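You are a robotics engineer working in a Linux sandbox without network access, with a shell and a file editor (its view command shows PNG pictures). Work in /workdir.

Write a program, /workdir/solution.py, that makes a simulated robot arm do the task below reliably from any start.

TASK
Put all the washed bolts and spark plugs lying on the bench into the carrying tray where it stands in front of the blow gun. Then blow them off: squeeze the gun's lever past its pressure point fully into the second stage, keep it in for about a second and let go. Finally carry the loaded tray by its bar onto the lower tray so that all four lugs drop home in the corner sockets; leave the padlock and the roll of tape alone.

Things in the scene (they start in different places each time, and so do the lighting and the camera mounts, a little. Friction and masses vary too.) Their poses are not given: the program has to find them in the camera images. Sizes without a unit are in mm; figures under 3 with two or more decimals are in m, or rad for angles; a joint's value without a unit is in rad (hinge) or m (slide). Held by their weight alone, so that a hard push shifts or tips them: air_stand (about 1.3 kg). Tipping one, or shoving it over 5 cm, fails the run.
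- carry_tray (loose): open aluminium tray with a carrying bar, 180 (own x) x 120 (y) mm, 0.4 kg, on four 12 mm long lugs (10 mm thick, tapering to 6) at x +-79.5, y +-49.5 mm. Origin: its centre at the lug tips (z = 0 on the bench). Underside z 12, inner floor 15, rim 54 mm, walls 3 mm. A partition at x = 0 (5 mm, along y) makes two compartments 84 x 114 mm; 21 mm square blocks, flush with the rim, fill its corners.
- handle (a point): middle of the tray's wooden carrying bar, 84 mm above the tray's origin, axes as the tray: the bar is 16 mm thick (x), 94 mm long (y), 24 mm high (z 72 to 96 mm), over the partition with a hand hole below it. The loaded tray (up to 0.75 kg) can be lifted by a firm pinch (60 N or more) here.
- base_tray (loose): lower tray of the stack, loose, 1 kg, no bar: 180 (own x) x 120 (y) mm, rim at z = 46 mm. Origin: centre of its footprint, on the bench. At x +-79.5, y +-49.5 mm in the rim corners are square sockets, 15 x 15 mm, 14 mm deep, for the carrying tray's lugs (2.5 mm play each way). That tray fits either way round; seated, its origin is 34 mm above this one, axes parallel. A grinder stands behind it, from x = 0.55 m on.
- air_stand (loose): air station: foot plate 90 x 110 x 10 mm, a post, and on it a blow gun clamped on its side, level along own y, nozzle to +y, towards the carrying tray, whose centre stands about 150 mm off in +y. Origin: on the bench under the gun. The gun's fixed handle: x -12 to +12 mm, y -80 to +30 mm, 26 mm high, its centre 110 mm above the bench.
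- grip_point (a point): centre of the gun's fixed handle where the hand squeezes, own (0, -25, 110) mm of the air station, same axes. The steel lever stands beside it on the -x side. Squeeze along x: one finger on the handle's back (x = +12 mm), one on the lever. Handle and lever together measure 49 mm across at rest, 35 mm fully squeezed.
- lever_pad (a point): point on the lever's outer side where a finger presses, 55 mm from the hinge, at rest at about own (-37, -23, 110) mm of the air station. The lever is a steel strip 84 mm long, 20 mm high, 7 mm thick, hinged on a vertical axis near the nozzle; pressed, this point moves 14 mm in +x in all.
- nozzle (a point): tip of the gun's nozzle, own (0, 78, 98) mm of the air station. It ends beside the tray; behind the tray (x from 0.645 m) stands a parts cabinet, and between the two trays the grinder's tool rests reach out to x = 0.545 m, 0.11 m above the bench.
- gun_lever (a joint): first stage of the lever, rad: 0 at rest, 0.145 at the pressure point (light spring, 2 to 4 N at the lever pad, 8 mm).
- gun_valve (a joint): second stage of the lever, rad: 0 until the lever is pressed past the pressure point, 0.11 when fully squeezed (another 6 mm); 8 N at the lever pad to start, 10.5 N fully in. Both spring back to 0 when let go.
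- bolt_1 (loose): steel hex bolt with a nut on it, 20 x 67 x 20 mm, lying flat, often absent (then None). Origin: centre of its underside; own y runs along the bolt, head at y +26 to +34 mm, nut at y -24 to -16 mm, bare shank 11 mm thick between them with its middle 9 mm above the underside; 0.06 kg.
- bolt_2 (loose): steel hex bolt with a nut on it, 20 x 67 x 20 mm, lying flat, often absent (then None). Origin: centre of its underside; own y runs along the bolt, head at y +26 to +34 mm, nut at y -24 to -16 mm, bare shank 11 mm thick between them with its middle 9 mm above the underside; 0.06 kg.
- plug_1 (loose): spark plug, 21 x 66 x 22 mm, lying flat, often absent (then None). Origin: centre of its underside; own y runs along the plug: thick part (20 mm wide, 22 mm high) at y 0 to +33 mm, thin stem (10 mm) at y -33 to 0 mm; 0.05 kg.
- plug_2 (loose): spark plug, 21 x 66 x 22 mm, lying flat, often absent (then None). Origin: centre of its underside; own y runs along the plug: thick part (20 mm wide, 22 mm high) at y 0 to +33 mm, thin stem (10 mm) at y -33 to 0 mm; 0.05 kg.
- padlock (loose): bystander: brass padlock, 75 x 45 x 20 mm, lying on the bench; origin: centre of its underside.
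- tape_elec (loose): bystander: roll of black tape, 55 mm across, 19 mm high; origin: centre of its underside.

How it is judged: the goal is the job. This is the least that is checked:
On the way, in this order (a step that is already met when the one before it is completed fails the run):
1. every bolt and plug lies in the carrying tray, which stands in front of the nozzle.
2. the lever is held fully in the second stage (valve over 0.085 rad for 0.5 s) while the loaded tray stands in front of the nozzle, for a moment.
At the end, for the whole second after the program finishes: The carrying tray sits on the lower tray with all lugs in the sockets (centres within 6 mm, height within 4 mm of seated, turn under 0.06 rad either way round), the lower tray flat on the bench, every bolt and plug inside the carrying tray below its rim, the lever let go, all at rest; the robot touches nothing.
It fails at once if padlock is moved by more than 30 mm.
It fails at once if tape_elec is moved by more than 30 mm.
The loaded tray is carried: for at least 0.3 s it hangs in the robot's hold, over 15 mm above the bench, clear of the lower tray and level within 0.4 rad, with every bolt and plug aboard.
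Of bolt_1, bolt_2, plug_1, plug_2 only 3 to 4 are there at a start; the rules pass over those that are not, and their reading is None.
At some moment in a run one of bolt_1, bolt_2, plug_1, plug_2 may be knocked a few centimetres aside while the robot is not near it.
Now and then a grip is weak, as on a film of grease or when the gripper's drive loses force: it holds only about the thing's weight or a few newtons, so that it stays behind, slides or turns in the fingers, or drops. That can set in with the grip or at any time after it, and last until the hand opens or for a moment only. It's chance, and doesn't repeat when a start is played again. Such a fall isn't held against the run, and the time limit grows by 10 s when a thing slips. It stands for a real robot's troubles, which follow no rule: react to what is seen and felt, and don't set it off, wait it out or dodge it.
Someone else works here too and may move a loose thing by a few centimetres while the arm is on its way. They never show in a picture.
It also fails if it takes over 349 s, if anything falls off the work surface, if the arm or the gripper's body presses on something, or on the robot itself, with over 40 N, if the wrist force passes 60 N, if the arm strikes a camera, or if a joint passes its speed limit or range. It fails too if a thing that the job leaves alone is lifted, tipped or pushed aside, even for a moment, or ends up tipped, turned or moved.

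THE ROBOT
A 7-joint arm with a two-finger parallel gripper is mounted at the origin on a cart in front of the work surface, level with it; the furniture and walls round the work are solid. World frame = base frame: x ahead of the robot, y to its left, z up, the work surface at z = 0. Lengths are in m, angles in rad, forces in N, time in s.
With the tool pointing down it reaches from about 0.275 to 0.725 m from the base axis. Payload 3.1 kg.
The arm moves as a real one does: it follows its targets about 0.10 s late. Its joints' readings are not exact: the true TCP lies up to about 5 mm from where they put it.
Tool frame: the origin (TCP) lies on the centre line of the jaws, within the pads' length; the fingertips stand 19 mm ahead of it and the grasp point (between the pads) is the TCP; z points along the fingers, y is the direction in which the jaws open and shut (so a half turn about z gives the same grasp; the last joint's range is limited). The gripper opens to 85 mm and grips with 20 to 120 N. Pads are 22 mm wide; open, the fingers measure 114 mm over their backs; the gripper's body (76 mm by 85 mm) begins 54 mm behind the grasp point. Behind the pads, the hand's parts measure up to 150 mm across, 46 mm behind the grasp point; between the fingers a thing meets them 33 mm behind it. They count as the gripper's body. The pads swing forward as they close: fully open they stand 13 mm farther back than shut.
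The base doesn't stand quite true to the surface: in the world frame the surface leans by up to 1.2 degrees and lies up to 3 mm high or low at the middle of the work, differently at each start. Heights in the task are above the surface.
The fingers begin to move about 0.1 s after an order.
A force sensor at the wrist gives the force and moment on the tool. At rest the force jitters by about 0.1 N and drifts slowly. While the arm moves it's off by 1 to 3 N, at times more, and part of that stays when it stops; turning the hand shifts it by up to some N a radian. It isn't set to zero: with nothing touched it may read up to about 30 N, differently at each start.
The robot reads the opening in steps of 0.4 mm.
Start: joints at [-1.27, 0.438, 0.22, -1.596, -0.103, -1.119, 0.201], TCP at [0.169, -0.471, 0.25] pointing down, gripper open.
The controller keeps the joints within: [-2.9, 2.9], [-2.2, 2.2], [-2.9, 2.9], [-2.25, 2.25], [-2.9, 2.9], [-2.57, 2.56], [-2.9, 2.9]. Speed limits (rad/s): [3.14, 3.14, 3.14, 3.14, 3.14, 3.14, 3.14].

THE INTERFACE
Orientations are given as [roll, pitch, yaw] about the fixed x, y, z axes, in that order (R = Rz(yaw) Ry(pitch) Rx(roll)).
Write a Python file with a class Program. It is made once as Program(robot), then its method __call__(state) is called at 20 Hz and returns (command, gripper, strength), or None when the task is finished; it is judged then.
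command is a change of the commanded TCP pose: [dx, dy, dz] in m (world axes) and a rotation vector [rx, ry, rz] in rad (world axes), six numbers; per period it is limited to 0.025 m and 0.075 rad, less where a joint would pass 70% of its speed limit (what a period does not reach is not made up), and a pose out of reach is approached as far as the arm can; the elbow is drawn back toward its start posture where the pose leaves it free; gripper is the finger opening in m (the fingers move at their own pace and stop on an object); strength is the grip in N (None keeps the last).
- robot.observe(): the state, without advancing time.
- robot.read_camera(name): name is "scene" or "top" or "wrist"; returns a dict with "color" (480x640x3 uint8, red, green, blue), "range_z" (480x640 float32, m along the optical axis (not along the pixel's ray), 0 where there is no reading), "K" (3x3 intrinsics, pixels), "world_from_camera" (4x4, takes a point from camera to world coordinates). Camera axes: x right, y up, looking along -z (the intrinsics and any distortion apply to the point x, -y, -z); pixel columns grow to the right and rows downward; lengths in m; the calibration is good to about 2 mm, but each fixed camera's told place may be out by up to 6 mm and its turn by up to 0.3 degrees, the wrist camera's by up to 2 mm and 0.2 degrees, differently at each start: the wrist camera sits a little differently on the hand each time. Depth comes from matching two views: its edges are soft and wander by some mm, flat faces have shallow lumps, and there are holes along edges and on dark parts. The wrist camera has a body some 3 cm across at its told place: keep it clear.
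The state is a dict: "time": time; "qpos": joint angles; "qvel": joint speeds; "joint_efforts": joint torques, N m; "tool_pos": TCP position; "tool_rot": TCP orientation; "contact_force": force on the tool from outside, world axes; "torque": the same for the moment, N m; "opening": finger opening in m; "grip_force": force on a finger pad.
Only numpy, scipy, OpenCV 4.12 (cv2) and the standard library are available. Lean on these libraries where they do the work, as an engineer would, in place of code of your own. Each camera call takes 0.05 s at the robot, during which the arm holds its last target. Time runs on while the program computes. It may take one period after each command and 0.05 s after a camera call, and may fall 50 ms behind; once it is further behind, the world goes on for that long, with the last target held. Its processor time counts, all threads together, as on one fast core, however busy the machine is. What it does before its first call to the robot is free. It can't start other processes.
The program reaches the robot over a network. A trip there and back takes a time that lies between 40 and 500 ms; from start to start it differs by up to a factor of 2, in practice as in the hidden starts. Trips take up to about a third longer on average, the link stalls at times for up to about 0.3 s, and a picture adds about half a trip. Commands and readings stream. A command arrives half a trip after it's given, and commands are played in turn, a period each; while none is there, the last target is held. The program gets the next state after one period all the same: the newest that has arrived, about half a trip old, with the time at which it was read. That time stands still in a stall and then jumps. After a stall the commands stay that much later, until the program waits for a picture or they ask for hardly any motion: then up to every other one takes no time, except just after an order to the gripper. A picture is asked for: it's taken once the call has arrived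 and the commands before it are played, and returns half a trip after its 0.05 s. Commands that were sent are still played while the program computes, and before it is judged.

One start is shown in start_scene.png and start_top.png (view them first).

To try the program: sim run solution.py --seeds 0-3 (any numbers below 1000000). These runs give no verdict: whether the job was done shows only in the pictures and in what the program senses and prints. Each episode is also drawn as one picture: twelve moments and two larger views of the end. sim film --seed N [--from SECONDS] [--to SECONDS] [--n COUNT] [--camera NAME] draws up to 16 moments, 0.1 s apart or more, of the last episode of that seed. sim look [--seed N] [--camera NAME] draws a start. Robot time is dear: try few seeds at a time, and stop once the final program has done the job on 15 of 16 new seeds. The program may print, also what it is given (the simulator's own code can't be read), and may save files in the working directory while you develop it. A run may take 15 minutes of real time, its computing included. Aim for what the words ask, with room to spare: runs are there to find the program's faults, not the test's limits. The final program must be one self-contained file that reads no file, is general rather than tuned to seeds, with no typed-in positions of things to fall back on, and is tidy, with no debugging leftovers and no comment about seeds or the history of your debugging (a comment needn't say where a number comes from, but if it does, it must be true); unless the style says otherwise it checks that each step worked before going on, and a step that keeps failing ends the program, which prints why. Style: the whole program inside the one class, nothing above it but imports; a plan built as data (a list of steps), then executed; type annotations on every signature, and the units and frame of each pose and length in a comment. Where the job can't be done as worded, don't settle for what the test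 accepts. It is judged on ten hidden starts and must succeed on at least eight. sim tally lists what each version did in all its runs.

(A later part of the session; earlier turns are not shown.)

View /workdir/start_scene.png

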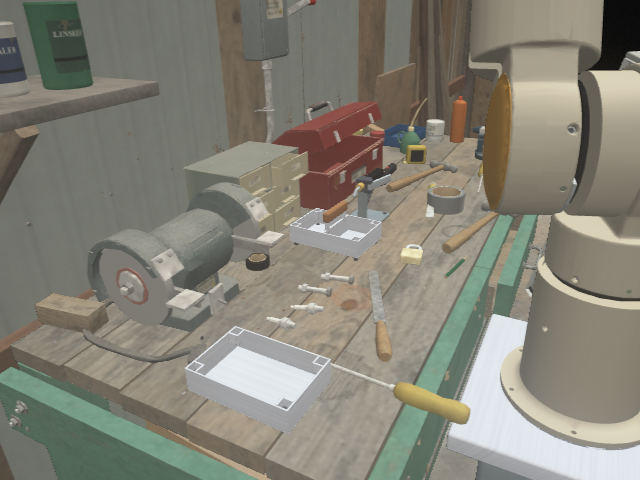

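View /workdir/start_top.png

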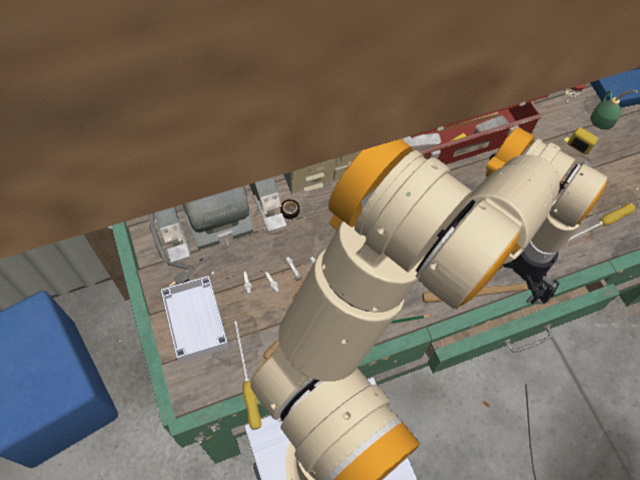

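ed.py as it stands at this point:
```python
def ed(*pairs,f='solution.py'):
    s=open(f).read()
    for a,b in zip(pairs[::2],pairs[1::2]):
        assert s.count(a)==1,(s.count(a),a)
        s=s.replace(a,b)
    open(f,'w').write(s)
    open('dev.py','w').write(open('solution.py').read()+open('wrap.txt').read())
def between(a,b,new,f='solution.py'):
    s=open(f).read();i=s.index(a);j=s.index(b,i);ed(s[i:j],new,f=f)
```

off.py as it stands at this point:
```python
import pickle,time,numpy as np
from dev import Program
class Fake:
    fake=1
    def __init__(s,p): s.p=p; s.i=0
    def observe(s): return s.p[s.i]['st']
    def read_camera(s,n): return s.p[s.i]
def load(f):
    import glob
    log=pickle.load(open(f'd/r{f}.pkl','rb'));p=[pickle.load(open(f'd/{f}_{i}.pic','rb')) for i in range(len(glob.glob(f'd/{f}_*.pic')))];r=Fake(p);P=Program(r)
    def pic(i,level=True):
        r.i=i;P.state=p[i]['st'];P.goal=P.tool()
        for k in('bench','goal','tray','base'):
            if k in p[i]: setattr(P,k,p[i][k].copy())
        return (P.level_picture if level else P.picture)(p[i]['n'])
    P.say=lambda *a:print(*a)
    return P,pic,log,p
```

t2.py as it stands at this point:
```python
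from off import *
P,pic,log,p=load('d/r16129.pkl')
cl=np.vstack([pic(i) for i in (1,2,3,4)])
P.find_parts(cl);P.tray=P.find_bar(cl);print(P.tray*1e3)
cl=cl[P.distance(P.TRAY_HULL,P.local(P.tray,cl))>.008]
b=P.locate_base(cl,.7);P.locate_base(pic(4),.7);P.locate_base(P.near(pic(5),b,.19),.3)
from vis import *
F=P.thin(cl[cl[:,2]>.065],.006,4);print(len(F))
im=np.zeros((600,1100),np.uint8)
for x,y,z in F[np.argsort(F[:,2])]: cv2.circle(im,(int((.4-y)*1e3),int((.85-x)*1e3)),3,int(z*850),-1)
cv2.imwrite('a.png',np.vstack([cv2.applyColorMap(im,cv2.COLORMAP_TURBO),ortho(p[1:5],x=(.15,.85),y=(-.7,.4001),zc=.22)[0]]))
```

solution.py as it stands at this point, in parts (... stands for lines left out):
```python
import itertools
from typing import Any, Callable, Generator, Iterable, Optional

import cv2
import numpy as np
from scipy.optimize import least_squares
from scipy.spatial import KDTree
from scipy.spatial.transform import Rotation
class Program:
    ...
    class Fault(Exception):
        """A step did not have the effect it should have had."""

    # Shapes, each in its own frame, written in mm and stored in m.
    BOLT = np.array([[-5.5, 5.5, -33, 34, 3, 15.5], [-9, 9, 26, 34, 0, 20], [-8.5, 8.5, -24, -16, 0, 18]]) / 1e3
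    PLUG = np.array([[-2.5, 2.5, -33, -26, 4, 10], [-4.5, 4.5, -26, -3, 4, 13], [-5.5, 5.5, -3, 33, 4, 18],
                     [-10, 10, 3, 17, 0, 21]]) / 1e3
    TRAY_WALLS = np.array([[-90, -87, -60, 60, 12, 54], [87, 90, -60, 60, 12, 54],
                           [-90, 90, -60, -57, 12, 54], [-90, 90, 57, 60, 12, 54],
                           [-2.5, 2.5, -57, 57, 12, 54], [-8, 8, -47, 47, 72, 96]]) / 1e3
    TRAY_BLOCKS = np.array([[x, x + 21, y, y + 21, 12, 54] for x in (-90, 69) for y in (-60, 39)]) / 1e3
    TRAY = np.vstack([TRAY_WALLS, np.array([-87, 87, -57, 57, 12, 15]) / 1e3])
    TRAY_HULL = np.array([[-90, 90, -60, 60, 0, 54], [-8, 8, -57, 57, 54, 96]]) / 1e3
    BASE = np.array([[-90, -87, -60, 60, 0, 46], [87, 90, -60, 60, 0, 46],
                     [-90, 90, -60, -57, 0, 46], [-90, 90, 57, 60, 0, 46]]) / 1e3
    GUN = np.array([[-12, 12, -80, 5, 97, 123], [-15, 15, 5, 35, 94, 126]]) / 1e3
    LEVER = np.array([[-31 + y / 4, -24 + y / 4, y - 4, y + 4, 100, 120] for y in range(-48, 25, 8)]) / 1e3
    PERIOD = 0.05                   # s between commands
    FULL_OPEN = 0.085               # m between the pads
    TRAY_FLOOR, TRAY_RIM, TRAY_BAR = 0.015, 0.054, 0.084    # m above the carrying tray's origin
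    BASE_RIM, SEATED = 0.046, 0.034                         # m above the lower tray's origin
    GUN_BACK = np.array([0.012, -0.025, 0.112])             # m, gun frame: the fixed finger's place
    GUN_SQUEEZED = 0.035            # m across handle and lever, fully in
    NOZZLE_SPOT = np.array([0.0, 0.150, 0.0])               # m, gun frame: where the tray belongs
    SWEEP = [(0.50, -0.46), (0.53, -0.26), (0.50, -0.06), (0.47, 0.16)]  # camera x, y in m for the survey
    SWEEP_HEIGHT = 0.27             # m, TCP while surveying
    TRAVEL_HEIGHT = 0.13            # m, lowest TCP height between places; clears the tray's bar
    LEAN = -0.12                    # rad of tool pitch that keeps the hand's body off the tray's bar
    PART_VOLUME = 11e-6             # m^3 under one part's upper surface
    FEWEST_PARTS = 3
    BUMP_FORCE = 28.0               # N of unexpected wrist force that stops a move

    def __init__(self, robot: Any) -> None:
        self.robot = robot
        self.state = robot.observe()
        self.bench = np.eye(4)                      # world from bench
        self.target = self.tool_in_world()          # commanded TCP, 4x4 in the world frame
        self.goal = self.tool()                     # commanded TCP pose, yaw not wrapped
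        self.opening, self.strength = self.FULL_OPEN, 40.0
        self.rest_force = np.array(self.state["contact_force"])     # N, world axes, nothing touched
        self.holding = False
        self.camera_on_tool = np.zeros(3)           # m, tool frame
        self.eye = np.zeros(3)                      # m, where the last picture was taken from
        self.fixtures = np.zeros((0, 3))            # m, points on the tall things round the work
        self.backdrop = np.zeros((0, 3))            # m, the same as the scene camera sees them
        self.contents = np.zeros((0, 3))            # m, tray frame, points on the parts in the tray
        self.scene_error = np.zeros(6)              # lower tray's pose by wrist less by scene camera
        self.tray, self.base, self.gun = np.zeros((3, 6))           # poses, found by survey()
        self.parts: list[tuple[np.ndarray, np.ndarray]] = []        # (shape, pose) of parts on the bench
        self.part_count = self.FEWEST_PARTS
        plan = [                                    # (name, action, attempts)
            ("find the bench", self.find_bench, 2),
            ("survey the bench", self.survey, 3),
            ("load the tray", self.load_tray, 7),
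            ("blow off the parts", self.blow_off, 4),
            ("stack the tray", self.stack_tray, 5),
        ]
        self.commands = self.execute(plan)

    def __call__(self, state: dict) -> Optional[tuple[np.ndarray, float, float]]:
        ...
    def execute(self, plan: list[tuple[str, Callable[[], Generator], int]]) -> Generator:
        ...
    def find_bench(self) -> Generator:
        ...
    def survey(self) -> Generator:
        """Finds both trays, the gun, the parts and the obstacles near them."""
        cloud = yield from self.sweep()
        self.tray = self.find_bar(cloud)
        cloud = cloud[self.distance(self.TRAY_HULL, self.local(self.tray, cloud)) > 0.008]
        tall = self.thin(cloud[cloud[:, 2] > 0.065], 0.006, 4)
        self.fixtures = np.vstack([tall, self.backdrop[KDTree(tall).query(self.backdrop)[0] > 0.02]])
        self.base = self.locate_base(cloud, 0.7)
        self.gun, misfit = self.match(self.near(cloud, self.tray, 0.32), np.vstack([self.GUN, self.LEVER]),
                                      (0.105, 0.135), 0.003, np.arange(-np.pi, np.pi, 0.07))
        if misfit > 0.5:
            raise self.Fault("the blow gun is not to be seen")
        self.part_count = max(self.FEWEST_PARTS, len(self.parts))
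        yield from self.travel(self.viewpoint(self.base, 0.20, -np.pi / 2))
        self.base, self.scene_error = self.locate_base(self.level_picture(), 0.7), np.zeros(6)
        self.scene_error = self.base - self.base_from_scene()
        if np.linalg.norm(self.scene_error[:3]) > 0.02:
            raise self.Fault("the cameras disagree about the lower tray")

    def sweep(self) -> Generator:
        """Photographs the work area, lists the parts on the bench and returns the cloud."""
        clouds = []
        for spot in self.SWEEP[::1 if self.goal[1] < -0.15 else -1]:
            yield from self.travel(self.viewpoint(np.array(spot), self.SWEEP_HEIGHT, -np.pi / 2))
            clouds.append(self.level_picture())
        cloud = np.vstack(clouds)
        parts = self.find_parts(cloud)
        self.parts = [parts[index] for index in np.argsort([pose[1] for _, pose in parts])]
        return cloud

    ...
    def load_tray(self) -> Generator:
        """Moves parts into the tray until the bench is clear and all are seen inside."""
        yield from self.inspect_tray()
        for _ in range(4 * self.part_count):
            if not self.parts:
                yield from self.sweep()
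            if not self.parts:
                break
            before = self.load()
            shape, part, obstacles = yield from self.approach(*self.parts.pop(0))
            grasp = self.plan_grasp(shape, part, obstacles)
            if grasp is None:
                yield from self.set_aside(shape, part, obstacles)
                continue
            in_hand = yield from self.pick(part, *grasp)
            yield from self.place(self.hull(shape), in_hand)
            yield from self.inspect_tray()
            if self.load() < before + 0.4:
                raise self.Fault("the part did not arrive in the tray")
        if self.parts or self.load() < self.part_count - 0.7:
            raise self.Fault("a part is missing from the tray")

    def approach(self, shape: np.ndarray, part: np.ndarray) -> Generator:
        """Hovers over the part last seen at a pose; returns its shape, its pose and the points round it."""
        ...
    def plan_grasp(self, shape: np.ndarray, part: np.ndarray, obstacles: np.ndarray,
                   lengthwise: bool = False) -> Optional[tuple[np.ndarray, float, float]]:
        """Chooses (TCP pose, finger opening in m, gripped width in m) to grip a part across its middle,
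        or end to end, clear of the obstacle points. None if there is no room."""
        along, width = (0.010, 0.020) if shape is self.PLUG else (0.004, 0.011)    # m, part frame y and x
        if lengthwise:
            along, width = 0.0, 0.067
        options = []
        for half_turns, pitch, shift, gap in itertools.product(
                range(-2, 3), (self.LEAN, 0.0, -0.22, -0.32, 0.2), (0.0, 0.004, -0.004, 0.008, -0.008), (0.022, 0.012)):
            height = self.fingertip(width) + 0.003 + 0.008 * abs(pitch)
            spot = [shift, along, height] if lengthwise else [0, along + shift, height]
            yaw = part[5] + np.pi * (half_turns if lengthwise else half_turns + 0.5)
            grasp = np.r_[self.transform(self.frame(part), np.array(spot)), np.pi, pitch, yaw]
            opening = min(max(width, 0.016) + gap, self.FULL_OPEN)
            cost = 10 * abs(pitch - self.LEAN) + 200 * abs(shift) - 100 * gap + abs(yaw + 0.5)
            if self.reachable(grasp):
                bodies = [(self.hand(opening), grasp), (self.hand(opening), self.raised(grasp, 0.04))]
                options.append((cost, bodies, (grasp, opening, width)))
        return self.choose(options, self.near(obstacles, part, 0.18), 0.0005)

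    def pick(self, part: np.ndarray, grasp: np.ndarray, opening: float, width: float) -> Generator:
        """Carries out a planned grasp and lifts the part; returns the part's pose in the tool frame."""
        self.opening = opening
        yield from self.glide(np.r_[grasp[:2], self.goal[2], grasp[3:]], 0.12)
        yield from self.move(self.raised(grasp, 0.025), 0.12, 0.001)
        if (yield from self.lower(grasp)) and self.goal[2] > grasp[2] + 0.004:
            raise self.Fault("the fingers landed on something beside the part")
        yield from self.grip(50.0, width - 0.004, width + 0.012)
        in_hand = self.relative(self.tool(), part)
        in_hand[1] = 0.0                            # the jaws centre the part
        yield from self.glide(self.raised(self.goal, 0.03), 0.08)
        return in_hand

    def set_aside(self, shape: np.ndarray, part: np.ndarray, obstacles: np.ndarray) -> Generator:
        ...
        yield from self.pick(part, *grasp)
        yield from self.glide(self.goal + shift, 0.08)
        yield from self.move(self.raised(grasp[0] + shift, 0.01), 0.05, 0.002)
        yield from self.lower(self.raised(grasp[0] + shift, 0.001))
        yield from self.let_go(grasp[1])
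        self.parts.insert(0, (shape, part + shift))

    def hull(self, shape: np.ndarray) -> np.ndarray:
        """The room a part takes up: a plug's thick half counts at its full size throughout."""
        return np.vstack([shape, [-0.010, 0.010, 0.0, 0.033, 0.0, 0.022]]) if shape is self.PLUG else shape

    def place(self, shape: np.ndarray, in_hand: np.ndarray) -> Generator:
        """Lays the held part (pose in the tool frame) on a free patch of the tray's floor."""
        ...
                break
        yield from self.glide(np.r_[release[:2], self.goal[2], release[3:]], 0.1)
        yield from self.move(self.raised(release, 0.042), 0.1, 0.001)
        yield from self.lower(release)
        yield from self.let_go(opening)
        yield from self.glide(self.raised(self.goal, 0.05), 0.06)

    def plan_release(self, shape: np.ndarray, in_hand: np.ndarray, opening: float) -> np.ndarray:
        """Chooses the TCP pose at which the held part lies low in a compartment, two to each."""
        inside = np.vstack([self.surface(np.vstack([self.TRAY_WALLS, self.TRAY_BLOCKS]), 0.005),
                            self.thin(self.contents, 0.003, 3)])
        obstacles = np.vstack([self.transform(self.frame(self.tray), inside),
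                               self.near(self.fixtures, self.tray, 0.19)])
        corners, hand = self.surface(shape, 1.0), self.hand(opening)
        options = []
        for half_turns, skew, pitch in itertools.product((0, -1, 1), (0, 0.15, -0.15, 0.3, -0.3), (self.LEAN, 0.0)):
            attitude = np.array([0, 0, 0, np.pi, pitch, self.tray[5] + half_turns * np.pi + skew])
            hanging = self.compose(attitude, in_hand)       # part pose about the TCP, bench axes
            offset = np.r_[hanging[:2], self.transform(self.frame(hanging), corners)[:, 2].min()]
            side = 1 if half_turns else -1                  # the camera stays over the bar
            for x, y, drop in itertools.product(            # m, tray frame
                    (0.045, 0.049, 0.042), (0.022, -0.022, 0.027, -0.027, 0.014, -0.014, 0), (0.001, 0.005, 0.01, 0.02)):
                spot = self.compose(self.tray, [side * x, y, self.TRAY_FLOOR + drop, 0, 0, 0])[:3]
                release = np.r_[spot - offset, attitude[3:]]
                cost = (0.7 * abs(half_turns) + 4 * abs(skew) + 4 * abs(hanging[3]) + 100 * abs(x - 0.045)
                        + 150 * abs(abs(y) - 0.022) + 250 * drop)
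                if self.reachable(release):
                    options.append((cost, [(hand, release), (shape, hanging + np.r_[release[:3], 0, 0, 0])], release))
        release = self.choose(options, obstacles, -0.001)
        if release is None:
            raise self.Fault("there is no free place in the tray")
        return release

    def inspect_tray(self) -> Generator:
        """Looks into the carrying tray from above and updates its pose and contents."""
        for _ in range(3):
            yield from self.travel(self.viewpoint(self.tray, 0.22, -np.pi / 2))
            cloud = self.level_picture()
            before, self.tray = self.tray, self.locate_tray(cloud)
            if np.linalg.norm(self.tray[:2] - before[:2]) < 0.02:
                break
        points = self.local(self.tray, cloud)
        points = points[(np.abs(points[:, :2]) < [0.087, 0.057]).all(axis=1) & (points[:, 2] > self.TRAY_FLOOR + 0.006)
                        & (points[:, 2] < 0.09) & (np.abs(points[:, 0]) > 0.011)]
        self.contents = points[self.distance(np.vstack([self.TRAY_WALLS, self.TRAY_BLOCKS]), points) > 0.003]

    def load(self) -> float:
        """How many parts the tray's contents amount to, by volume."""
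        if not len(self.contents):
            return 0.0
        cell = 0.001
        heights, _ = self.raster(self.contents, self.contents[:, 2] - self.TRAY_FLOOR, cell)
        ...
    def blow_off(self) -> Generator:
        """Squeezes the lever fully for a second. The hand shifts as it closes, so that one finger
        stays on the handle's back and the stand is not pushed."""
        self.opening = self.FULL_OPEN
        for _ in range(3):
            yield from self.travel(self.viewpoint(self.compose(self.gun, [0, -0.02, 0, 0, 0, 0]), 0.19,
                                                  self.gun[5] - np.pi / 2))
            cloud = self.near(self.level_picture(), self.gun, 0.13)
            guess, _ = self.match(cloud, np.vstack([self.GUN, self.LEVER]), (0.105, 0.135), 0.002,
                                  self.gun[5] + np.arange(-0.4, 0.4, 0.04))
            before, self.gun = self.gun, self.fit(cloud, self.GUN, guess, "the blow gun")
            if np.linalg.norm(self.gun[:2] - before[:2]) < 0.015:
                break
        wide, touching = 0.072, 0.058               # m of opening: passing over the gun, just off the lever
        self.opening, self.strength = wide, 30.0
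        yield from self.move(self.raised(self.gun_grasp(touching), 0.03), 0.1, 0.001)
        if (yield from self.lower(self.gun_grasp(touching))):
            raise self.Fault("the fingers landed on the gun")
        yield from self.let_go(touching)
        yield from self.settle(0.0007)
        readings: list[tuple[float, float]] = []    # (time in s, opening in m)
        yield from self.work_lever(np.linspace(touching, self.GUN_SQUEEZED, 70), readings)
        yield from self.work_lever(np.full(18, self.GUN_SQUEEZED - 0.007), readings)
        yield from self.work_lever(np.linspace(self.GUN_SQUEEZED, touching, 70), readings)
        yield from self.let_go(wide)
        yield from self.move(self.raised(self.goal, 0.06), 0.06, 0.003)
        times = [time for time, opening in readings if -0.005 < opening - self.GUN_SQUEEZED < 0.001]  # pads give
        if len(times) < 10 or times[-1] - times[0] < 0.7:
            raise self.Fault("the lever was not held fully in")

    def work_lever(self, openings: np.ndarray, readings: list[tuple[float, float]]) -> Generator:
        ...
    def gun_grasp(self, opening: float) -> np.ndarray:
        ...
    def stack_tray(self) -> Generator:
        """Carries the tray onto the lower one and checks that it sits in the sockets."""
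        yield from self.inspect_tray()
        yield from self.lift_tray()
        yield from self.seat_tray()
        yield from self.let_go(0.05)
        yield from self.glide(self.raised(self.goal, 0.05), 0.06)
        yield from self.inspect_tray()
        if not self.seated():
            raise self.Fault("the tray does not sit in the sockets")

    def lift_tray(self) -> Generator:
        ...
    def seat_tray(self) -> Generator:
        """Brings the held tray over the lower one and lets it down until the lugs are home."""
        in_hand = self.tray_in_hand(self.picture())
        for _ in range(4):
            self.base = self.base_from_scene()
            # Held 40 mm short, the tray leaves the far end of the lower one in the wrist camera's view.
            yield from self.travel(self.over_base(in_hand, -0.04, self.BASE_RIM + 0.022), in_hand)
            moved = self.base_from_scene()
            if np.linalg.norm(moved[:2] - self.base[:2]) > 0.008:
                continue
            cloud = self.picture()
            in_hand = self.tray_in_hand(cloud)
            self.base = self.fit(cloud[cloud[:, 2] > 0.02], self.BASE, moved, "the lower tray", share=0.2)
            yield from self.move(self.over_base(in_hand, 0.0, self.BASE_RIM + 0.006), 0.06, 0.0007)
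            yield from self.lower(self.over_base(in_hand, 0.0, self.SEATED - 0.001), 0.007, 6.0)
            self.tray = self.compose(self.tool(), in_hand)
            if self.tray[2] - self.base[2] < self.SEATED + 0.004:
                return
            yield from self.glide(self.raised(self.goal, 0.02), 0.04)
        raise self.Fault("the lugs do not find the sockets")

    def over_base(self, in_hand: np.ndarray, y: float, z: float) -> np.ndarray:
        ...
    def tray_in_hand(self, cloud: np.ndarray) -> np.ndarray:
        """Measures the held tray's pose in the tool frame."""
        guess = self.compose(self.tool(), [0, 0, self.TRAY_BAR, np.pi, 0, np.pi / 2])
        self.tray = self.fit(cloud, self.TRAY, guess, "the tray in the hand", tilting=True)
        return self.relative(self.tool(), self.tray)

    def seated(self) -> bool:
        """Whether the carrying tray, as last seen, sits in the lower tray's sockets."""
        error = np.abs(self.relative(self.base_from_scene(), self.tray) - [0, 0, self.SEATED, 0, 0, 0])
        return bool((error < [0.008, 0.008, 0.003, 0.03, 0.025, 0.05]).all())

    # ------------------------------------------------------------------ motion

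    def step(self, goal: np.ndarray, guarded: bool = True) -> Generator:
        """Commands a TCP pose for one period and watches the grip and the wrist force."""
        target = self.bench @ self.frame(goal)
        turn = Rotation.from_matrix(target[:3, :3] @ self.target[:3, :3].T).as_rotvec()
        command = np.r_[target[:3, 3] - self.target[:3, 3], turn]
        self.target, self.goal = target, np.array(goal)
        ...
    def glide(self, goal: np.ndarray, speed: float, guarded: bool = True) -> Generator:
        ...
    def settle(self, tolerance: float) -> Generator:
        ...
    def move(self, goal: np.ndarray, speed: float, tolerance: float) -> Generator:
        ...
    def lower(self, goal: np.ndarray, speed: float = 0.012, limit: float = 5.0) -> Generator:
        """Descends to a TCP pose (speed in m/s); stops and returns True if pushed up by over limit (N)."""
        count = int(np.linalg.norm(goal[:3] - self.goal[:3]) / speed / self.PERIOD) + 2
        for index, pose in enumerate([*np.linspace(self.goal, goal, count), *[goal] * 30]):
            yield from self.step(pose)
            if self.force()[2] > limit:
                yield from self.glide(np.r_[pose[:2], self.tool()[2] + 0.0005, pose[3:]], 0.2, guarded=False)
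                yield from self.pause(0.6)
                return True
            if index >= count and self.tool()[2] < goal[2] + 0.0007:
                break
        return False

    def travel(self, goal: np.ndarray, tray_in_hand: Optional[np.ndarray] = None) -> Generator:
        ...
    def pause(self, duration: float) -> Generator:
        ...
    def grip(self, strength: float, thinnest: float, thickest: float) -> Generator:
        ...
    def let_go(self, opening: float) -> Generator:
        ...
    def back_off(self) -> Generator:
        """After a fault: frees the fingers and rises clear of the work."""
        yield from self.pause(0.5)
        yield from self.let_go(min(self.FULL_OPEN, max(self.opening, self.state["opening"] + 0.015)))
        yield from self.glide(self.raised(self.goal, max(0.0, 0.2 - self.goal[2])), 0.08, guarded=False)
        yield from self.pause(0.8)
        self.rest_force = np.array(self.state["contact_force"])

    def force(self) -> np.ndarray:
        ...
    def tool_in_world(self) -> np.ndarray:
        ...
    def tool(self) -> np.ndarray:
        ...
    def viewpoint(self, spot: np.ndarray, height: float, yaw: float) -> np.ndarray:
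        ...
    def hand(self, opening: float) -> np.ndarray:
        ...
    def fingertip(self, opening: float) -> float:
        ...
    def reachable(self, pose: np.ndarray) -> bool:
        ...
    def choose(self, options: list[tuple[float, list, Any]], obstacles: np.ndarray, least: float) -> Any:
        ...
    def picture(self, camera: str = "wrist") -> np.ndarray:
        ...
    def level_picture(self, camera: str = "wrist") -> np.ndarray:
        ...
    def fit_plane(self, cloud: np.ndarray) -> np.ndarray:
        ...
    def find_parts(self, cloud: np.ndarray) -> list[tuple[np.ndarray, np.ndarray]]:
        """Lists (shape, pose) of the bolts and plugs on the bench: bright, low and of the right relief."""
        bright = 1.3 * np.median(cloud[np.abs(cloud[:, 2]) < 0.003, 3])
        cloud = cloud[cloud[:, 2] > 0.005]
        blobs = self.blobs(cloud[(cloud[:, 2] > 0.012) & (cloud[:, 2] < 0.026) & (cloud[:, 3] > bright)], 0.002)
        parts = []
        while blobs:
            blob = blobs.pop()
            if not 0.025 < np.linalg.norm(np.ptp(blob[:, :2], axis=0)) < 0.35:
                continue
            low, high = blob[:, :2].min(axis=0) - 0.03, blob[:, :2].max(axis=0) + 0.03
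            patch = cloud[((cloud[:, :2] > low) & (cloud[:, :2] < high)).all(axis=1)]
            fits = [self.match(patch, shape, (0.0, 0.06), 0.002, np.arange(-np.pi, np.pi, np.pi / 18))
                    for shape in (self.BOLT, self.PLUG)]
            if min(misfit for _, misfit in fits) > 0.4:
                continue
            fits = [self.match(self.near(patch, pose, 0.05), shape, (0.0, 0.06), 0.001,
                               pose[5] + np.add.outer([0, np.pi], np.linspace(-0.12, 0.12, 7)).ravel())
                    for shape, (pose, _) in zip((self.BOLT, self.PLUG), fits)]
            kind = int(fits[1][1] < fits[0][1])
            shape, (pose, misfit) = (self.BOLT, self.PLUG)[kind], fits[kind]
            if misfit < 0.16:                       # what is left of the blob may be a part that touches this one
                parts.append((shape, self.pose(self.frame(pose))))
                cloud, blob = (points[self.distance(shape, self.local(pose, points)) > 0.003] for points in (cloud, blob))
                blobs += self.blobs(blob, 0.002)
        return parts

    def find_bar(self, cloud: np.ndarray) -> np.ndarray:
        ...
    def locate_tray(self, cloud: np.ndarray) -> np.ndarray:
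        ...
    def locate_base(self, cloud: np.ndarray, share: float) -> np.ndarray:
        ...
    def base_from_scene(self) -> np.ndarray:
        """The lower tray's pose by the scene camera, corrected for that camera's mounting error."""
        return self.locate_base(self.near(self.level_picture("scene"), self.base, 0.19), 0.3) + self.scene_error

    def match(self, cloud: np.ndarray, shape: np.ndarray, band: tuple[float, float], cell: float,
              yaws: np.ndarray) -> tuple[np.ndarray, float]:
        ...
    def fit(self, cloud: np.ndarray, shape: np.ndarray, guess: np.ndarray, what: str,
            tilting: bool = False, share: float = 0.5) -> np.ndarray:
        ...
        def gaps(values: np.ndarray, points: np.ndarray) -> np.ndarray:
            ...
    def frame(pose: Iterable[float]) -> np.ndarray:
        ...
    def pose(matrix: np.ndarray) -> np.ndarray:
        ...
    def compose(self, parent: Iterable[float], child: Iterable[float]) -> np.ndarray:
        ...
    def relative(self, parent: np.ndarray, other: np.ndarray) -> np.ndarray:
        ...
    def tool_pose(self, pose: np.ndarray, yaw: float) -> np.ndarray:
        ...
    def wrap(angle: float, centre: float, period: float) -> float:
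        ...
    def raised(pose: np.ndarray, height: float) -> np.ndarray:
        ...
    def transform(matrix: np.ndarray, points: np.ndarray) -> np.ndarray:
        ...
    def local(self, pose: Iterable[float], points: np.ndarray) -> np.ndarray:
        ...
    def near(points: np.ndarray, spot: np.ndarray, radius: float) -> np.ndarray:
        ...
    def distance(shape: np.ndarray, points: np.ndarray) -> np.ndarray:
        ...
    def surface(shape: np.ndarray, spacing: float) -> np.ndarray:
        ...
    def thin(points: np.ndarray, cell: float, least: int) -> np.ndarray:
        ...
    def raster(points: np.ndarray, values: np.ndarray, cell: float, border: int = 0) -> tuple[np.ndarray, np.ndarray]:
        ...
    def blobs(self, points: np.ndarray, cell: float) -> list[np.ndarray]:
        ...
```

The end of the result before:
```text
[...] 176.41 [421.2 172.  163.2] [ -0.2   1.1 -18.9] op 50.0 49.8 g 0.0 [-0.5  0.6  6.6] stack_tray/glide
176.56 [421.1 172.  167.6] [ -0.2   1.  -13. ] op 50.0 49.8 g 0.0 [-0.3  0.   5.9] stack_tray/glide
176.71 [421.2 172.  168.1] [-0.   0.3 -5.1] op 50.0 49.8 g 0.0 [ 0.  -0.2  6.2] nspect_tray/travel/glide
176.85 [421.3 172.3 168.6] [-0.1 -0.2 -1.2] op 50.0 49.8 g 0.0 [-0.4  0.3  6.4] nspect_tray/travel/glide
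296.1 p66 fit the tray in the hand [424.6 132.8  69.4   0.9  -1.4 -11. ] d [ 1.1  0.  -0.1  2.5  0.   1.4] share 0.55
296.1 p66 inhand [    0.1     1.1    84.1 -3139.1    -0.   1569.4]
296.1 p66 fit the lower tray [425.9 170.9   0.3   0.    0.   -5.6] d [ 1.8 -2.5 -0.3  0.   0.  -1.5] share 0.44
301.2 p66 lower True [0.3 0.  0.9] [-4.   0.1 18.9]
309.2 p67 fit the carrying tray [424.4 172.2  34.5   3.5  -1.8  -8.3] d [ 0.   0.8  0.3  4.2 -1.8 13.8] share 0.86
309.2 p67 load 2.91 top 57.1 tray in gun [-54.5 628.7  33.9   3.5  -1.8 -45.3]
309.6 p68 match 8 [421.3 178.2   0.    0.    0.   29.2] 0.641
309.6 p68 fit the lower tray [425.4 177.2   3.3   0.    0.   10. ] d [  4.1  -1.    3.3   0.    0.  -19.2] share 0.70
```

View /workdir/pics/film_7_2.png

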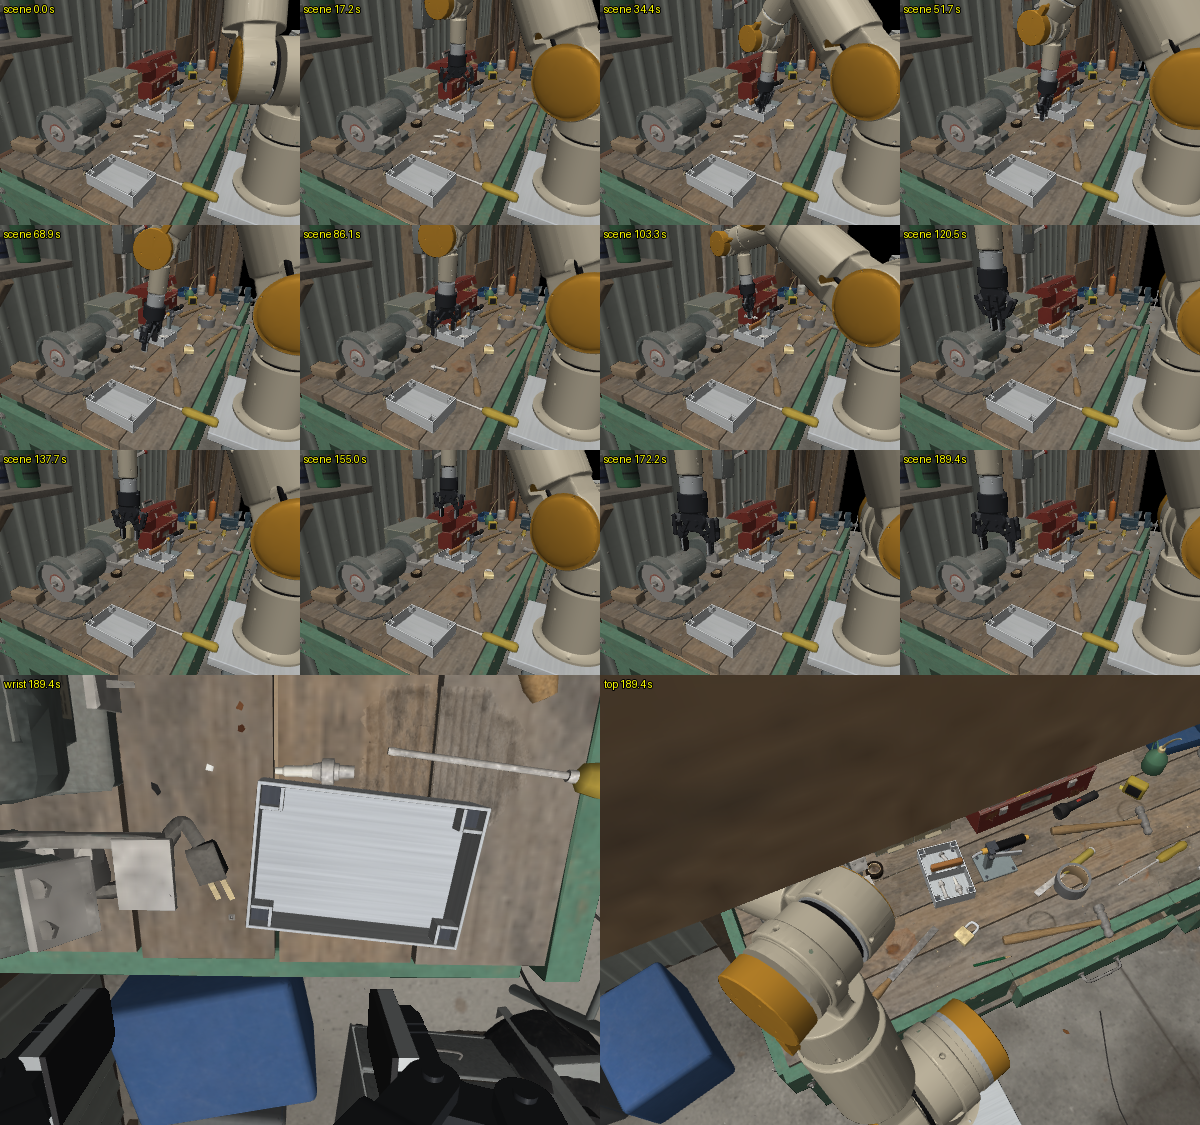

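```bash
cd /workdir; python3 - <<'E'
from ed import *
ed('''        cloud = cloud[cloud[:, 2] > 0.005]
        blobs =''','''        cloud = cloud[(cloud[:, 2] > 0.005) & (cloud[:, 2] < 0.06)]
        cloud = cloud[self.distance(self.TRAY_HULL, self.local(self.tray, cloud)) > 0.001]
        walls = KDTree(self.thin(cloud[cloud[:, 2] > 0.036], 0.002, 2)[:, :2])      # a part may lie against one
        cloud = cloud[np.isinf(walls.query(cloud[:, :2], distance_upper_bound=0.002)[0])]
        blobs =''',
'''        self.tray = self.find_bar(cloud)
        cloud = cloud[self''','''        cloud = cloud[self''',
'''        parts = self.find_parts(cloud)
        self.parts =''','''        self.tray = self.find_bar(cloud)
        parts = self.find_parts(cloud)
        self.parts =''',
"Photographs the work area, lists the parts on the bench and returns the cloud.","Photographs the work area, finds the carrying tray and the parts on the bench, returns the cloud.",
"(self.LEAN, 0.0, -0.22, -0.32, 0.2)","(self.LEAN, 0.0, -0.22, -0.35, -0.5, 0.2)",
"self.SEATED - 0.001), 0.007, 6.0)","self.SEATED), 0.007, 6.0)",
"self.tool()[2] + 0.0005","self.tool()[2] + 0.001",
'''self.near(self.level_picture("scene"), self.base, 0.19), 0.3) + self.scene_error''','''self.near(self.level_picture("scene"), self.base, 0.19), 0.3) + self.scene_error
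        return np.r_[base[:2], 0.0, base[3:]]''',
'''        return self.locate_base(self.near(''','''        base = self.locate_base(self.near(''',
'''            ("stack the tray", self.stack_tray, 5),
''','''            ("stack the tray", self.stack_tray, 4),
            ("check the load", self.check_load, 2),
''',
'''            before, self.tray = self.tray, self.locate_tray(cloud)
            if np.linalg.norm(self.tray[:2] - before[:2]) < 0.02:
                break
''','''            try:
                before, self.tray = self.tray, self.locate_tray(cloud)
                if np.linalg.norm(self.tray[:2] - before[:2]) < 0.02:
                    break
            except self.Fault:
                yield from self.sweep()
        else:
            raise self.Fault("the carrying tray cannot be measured")
''',
'''        yield from self.seat_tray()
''','''        try:
            yield from self.seat_tray()
        except self.Fault:
            self.tray[:3] = [*self.tool()[:2], 0.0]     # it comes down under the hand
            raise
''',
'''        return self.relative(self.tool(), self.tray)
''','''        if (np.abs(self.relative(guess, self.tray)) > [0.006, 0.025, 0.015, 0.2, 0.05, 0.05]).any():
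            raise self.Fault("the tray has slid in the fingers")
        return self.relative(self.tool(), self.tray)
''',
'''    # ------------------------------------------------------------------ motion
''','''    def check_load(self) -> Generator:
        """Puts back any part that has been spilt or shaken up on the way."""
        if self.load() < self.part_count - 0.7 or self.jutting_part() is not None:
            yield from self.load_tray()

    # ------------------------------------------------------------------ motion
''',
'''frees the fingers and rises clear of the work."""
        yield from self.pause(0.5)
''','''sets down what is still held, frees the fingers and rises clear of the work."""
        if np.linalg.norm(self.force()) > self.BUMP_FORCE / 2:
            yield from self.glide(self.raised(self.tool_pose(self.tool(), self.goal[5]), 0.003), 0.3, guarded=False)
        yield from self.pause(0.6)
        if self.holding:
            with contextlib.suppress(self.Fault):
                yield from self.lower(self.raised(self.goal, min(0.0, 0.022 - self.goal[2])))
''',
"import itertools\n","import contextlib\nimport itertools\n",
'''        wide, touching =''','''        if np.linalg.norm(self.local(self.gun, self.tray) - self.NOZZLE_SPOT) > 0.08:
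            raise self.Fault("the tray does not stand in front of the nozzle")
        wide, touching =''',
'''            if not self.parts:
                yield from self.sweep()
            if not self.parts:
                break
            before = self.load()
''','''            if self.jutting_part() is not None:
                yield from self.lay_flat(self.jutting_part())
            before = self.load()
            if before > self.MOST_PARTS - 0.4 and not self.parts:
                break
            if not self.parts:
                yield from self.sweep()
            if not self.parts:
                break
''',
"    FEWEST_PARTS = 3\n","    FEWEST_PARTS, MOST_PARTS = 3, 4\n",
'''            raise self.Fault("a part is missing from the tray")
''','''            raise self.Fault("a part is missing from the tray")
        if self.jutting_part() is not None:
            raise self.Fault("a part juts over the tray's rim")
''',
'''    def hull(self''','''    def jutting_part(self) -> Optional[np.ndarray]:
        """Pose of a part that has come to rest in the tray with an end above the rim, if there is one."""
        high = self.contents[self.contents[:, 2] > self.TRAY_RIM + 0.002]
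        if len(high) < 100:
            return None
        points = self.near(self.contents[self.contents[:, 2] > self.TRAY_FLOOR + 0.025], np.median(high, axis=0), 0.06)
        middle = points.mean(axis=0)
        axis = np.linalg.svd(points - middle, full_matrices=False)[2][0]
        axis *= np.copysign(1.0, axis[2])
        back = middle + axis * (np.percentile((points - middle) @ axis, 99) - 0.033)    # the part's upper middle
        attitude = [np.arcsin(axis[2]), 0, np.arctan2(-axis[0], axis[1])]
        return self.compose(self.tray, self.compose([*back, *attitude], [0, 0, -0.017, 0, 0, 0]))

    def lay_flat(self, part: np.ndarray) -> Generator:
        """Takes the jutting part at a pose out of the tray and places it afresh."""
        self.contents = self.contents[self.distance(
            self.ANY_PART, self.local(self.relative(self.tray, part), self.contents)) > 0.004]
        grasp = self.plan_grasp(self.ANY_PART, part, self.tray_obstacles())
        if grasp is None:
            raise self.Fault("the fingers have no room round the part that juts out")
        in_hand = yield from self.pick(part, *grasp)
        yield from self.place(self.ANY_PART, in_hand)
        yield from self.inspect_tray()

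    def hull(self''',
"    TRAY_WALLS =","    ANY_PART = np.array([[-10, 10, -33, 33, 0, 20]]) / 1e3\n    TRAY_WALLS =",
"opening = min(max(width, 0.016) + gap, self.FULL_OPEN)","opening = min(max(width, 0.018) + gap, self.FULL_OPEN)",
'''        yield from self.glide(np.r_[grasp[:2], self.goal[2], grasp[3:]], 0.12)
''','''        yield from self.glide(np.r_[grasp[:2], self.goal[2], grasp[3:]], 0.12)
''',
"width - 0.004, width + 0.012","width - 0.007, width + 0.014",
)
between('    def plan_release','    def inspect_tray','''    def plan_release(self, shape: np.ndarray, in_hand: np.ndarray, opening: float) -> np.ndarray:
        """Chooses the TCP pose at which the held part lies low in a compartment: two side by side
        in each if that can be done, otherwise wherever there is room."""
        tidy = ((0, 0.15, -0.15, 0.3, -0.3), (0.045, 0.049, 0.042), (0.022, -0.022, 0.027, -0.027, 0.014, -0.014))
        anywhere = (np.linspace(-1.5, 1.5, 11), np.linspace(0.025, 0.065, 5), np.linspace(-0.036, 0.036, 9))
        for skews, xs, ys in (tidy, anywhere):
            release = self.choose(self.releases(shape, in_hand, opening, skews, list(itertools.product(xs, ys))),
                                  self.tray_obstacles(), -0.001)
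            if release is not None:
                return release
        raise self.Fault("there is no free place in the tray")

    def releases(self, shape: np.ndarray, in_hand: np.ndarray, opening: float, skews: Iterable[float],
                 spots: list[tuple[float, float]]) -> list[tuple[float, list, np.ndarray]]:
        """Options for choose(): the held part turned by each skew from the tray's x axis, over each
        spot (distance from the partition and y, in m in the tray frame) of both compartments."""
        corners, hand, tray = self.surface(shape, 1.0), self.hand(opening), self.frame(self.tray)
        options = []
        for half_turns, skew, pitch in itertools.product((0, -1, 1), skews, (self.LEAN, 0.0)):
            attitude = np.array([0, 0, 0, np.pi, pitch, self.tray[5] + half_turns * np.pi + skew])
            hanging = self.compose(attitude, in_hand)       # part pose about the TCP, bench axes
            offset = np.r_[hanging[:2], self.transform(self.frame(hanging), corners)[:, 2].min()]
            side = 1 if half_turns else -1                  # the camera stays over the bar
            for (x, y), drop in itertools.product(spots, (0.001, 0.005, 0.011, 0.025)):
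                spot = self.transform(tray, np.array([side * x, y, self.TRAY_FLOOR + drop]))
                release = np.r_[spot - offset, attitude[3:]]
                cost = (0.7 * abs(half_turns) + 3 * abs(skew) + 4 * abs(hanging[3]) + 100 * abs(x - 0.045)
                        + 150 * abs(abs(y) - 0.022) + 250 * drop)
                if self.reachable(release):
                    landed = self.raised(hanging + np.r_[release[:3], 0, 0, 0], -drop)
                    options.append((cost, [(shape, landed), (hand, release)], release))
        return options

    def tray_obstacles(self) -> np.ndarray:
        """Points on the carrying tray's walls, bar and contents and on the fixtures round it."""
        inside = np.vstack([self.surface(np.vstack([self.TRAY_WALLS, self.TRAY_BLOCKS]), 0.005),
                            self.thin(self.contents, 0.003, 3)])
        return np.vstack([self.transform(self.frame(self.tray), inside), self.near(self.fixtures, self.tray, 0.19)])

''')
ed("b[1][0][1]*1e3","b[1][least==-.001][1]*1e3",f='wrap.txt')
E
cat > t2.py <<'E'
from off import *
for tag,sw,one in (('86614',[(2,3,4,5),(22,23,24,25)],(15,18)),('28256',[(2,3,4,5)],(9,15)),('16129',[(2,3,4,5)],(12,13))):
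    P,pic,log,p=load(tag)
    for s in sw:
        cl=np.vstack([pic(i) for i in s]);P.tray=P.find_bar(cl);t=time.process_time();P.find_parts(cl);print(time.process_time()-t)
    cl=cl[P.distance(P.TRAY_HULL,P.local(P.tray,cl))>.008];P.fixtures=P.thin(cl[cl[:,2]>.065],.006,4)
    for i in one:
        cloud=pic(i)
        for shape,part in P.find_parts(cloud):
            others = cloud[(cloud[:, 2] > 0.007) & (P.distance(shape, P.local(part, cloud)) > 0.004)]
            ob=np.vstack([P.fixtures,P.thin(others,.003,4)])
            if P.plan_grasp(shape,part,ob) is None: P.plan_grasp(shape,part,ob,True)
E
python3 t2.py
```

```text
tag 73244
parts [('P', [488, -74, 1665]), ('P', [475, 48, 1665]), ('B', [461, -134, 1436]), ('B', [461, -16, 1610])] [0.382, 0.279, 0.367, 0.358, 0.253, 0.309, 0.222, 0.266, 0.236, 0.287, 0.347, 0.066, 0.363, 0.055, 0.025, 0.226, 0.065, 0.272, 0.376, 0.259, 0.278, 0.244, 0.348, 0.4]
2.5668853990000002
parts [('P', [451, 119, 1570])] [0.319, 0.338, 0.255, 0.339, 0.22, 0.258, 0.295, 0.078, 0.365, 0.265, 0.27, 0.265, 0.326, 0.415]
1.4601621299999996
parts [('B', [476, -28, 1610]), ('P', [452, 115, 1570])] [0.044, 0.262, 0.346, 0.121, 0.301, 0.246]
choose 0.0005 cost -1.7 gap 12.7 cpu 0.01 [ 472.4  -28.5   22.8 3141.6 -120.    40. ]
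choose 0.0005 cost -1.7 gap 8.5 cpu 0.00 [ 442.4  115.1   22.5 3141.6 -120.    -0. ]
parts [('B', [474, -30, 1610]), ('P', [451, 115, 1570])] [0.045, 0.285, 0.386, 0.047, 0.492, 0.543]
choose 0.0005 cost -1.7 gap 14.7 cpu 0.00 [ 470.4  -30.3   22.8 3141.6 -120.    40. ]
choose 0.0005 cost -0.7 gap 1.5 cpu 0.02 [ 441.5  115.6   22.5 3141.6 -120.    -0. ]
tag 39253
parts [('B', [477, 63, 1745]), ('P', [461, -136, 1665]), ('P', [453, -13, 1490])] [0.31, 0.34, 0.23, 0.289, 0.251, 0.331, 0.312, 0.228, 0.218, 0.258, 0.028, 0.236, 0.352, 0.044, 0.375, 0.083, 0.272, 0.263, 0.348, 0.397]
2.1980499289999997
parts [('P', [462, -138, 1665]), ('P', [453, -15, 1490])] [0.378, 0.051, 0.365, 0.062, 0.514, 0.436, 0.28, 0.229]
choose 0.0005 cost -1.6 gap 38.2 cpu 0.01 [ 452.9 -139.7   22.5 3141.6 -120.    94.5]
choose 0.0005 cost -1.8 gap 21.8 cpu 0.00 [ 443.8  -15.    22.5 3141.6 -120.   -80. ]
parts [('B', [477, 63, 1745])] [0.037, 0.251, 0.514, 0.543]
choose 0.0005 cost 0.5 gap 3.1 cpu 0.02 [ 473.8   62.5   23.6 3141.6 -220.   174.5]
tag 6617
parts [('B', [485, 46, 1610]), ('P', [480, -79, 1436]), ('B', [471, -14, 1705]), ('P', [454, -133, 1436])] [0.412, 0.344, 0.364, 0.346, 0.247, 0.26, 0.249, 0.319, 0.242, 0.267, 0.41, 0.31, 0.078, 0.235, 0.362, 0.061, 0.061, 0.316, 0.363, 0.031, 0.274, 0.26, 0.306, 0.37]
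2.5703136870000005
parts [('B', [483, 43, 1610]), ('B', [468, -3, 1261]), ('P', [453, -18, 1356])] [0.069, 0.349, 0.059, 0.061, 0.402, 0.058, 0.264, 0.208, 0.682, 0.292]
choose 0.0005 cost -1.7 gap 8.8 cpu 0.00 [ 479.3   43.7   22.8 3141.6 -120.    40. ]
choose none 0.0005
choose 0.0005 cost -0.8 gap 7.3 cpu 0.00 [  468.8    -3.1    15.4  3141.6  -120.  -1879.9]
choose none 0.0005
choose 0.0005 cost -0.1 gap 3.9 cpu 0.00 [  453.    -22.     15.4  3141.6  -120.  -1785.3]
parts [('B', [485, 45, 1610]), ('B', [470, -2, 1261]), ('P', [454, -16, 1356])] [0.087, 0.277, 0.059, 0.068, 0.389, 0.069, 0.314, 0.242, 0.451, 0.403]
choose 0.0005 cost -1.7 gap 8.4 cpu 0.00 [ 481.1   45.    22.8 3141.6 -120.    40. ]
choose none 0.0005
choose 0.0005 cost -0.8 gap 7.1 cpu 0.00 [  471.     -2.6    15.4  3141.6  -120.  -1879.9]
choose none 0.0005
choose 0.0005 cost -0.1 gap 2.9 cpu 0.00 [  454.1   -20.5    15.4  3141.6  -120.  -1785.3]
```

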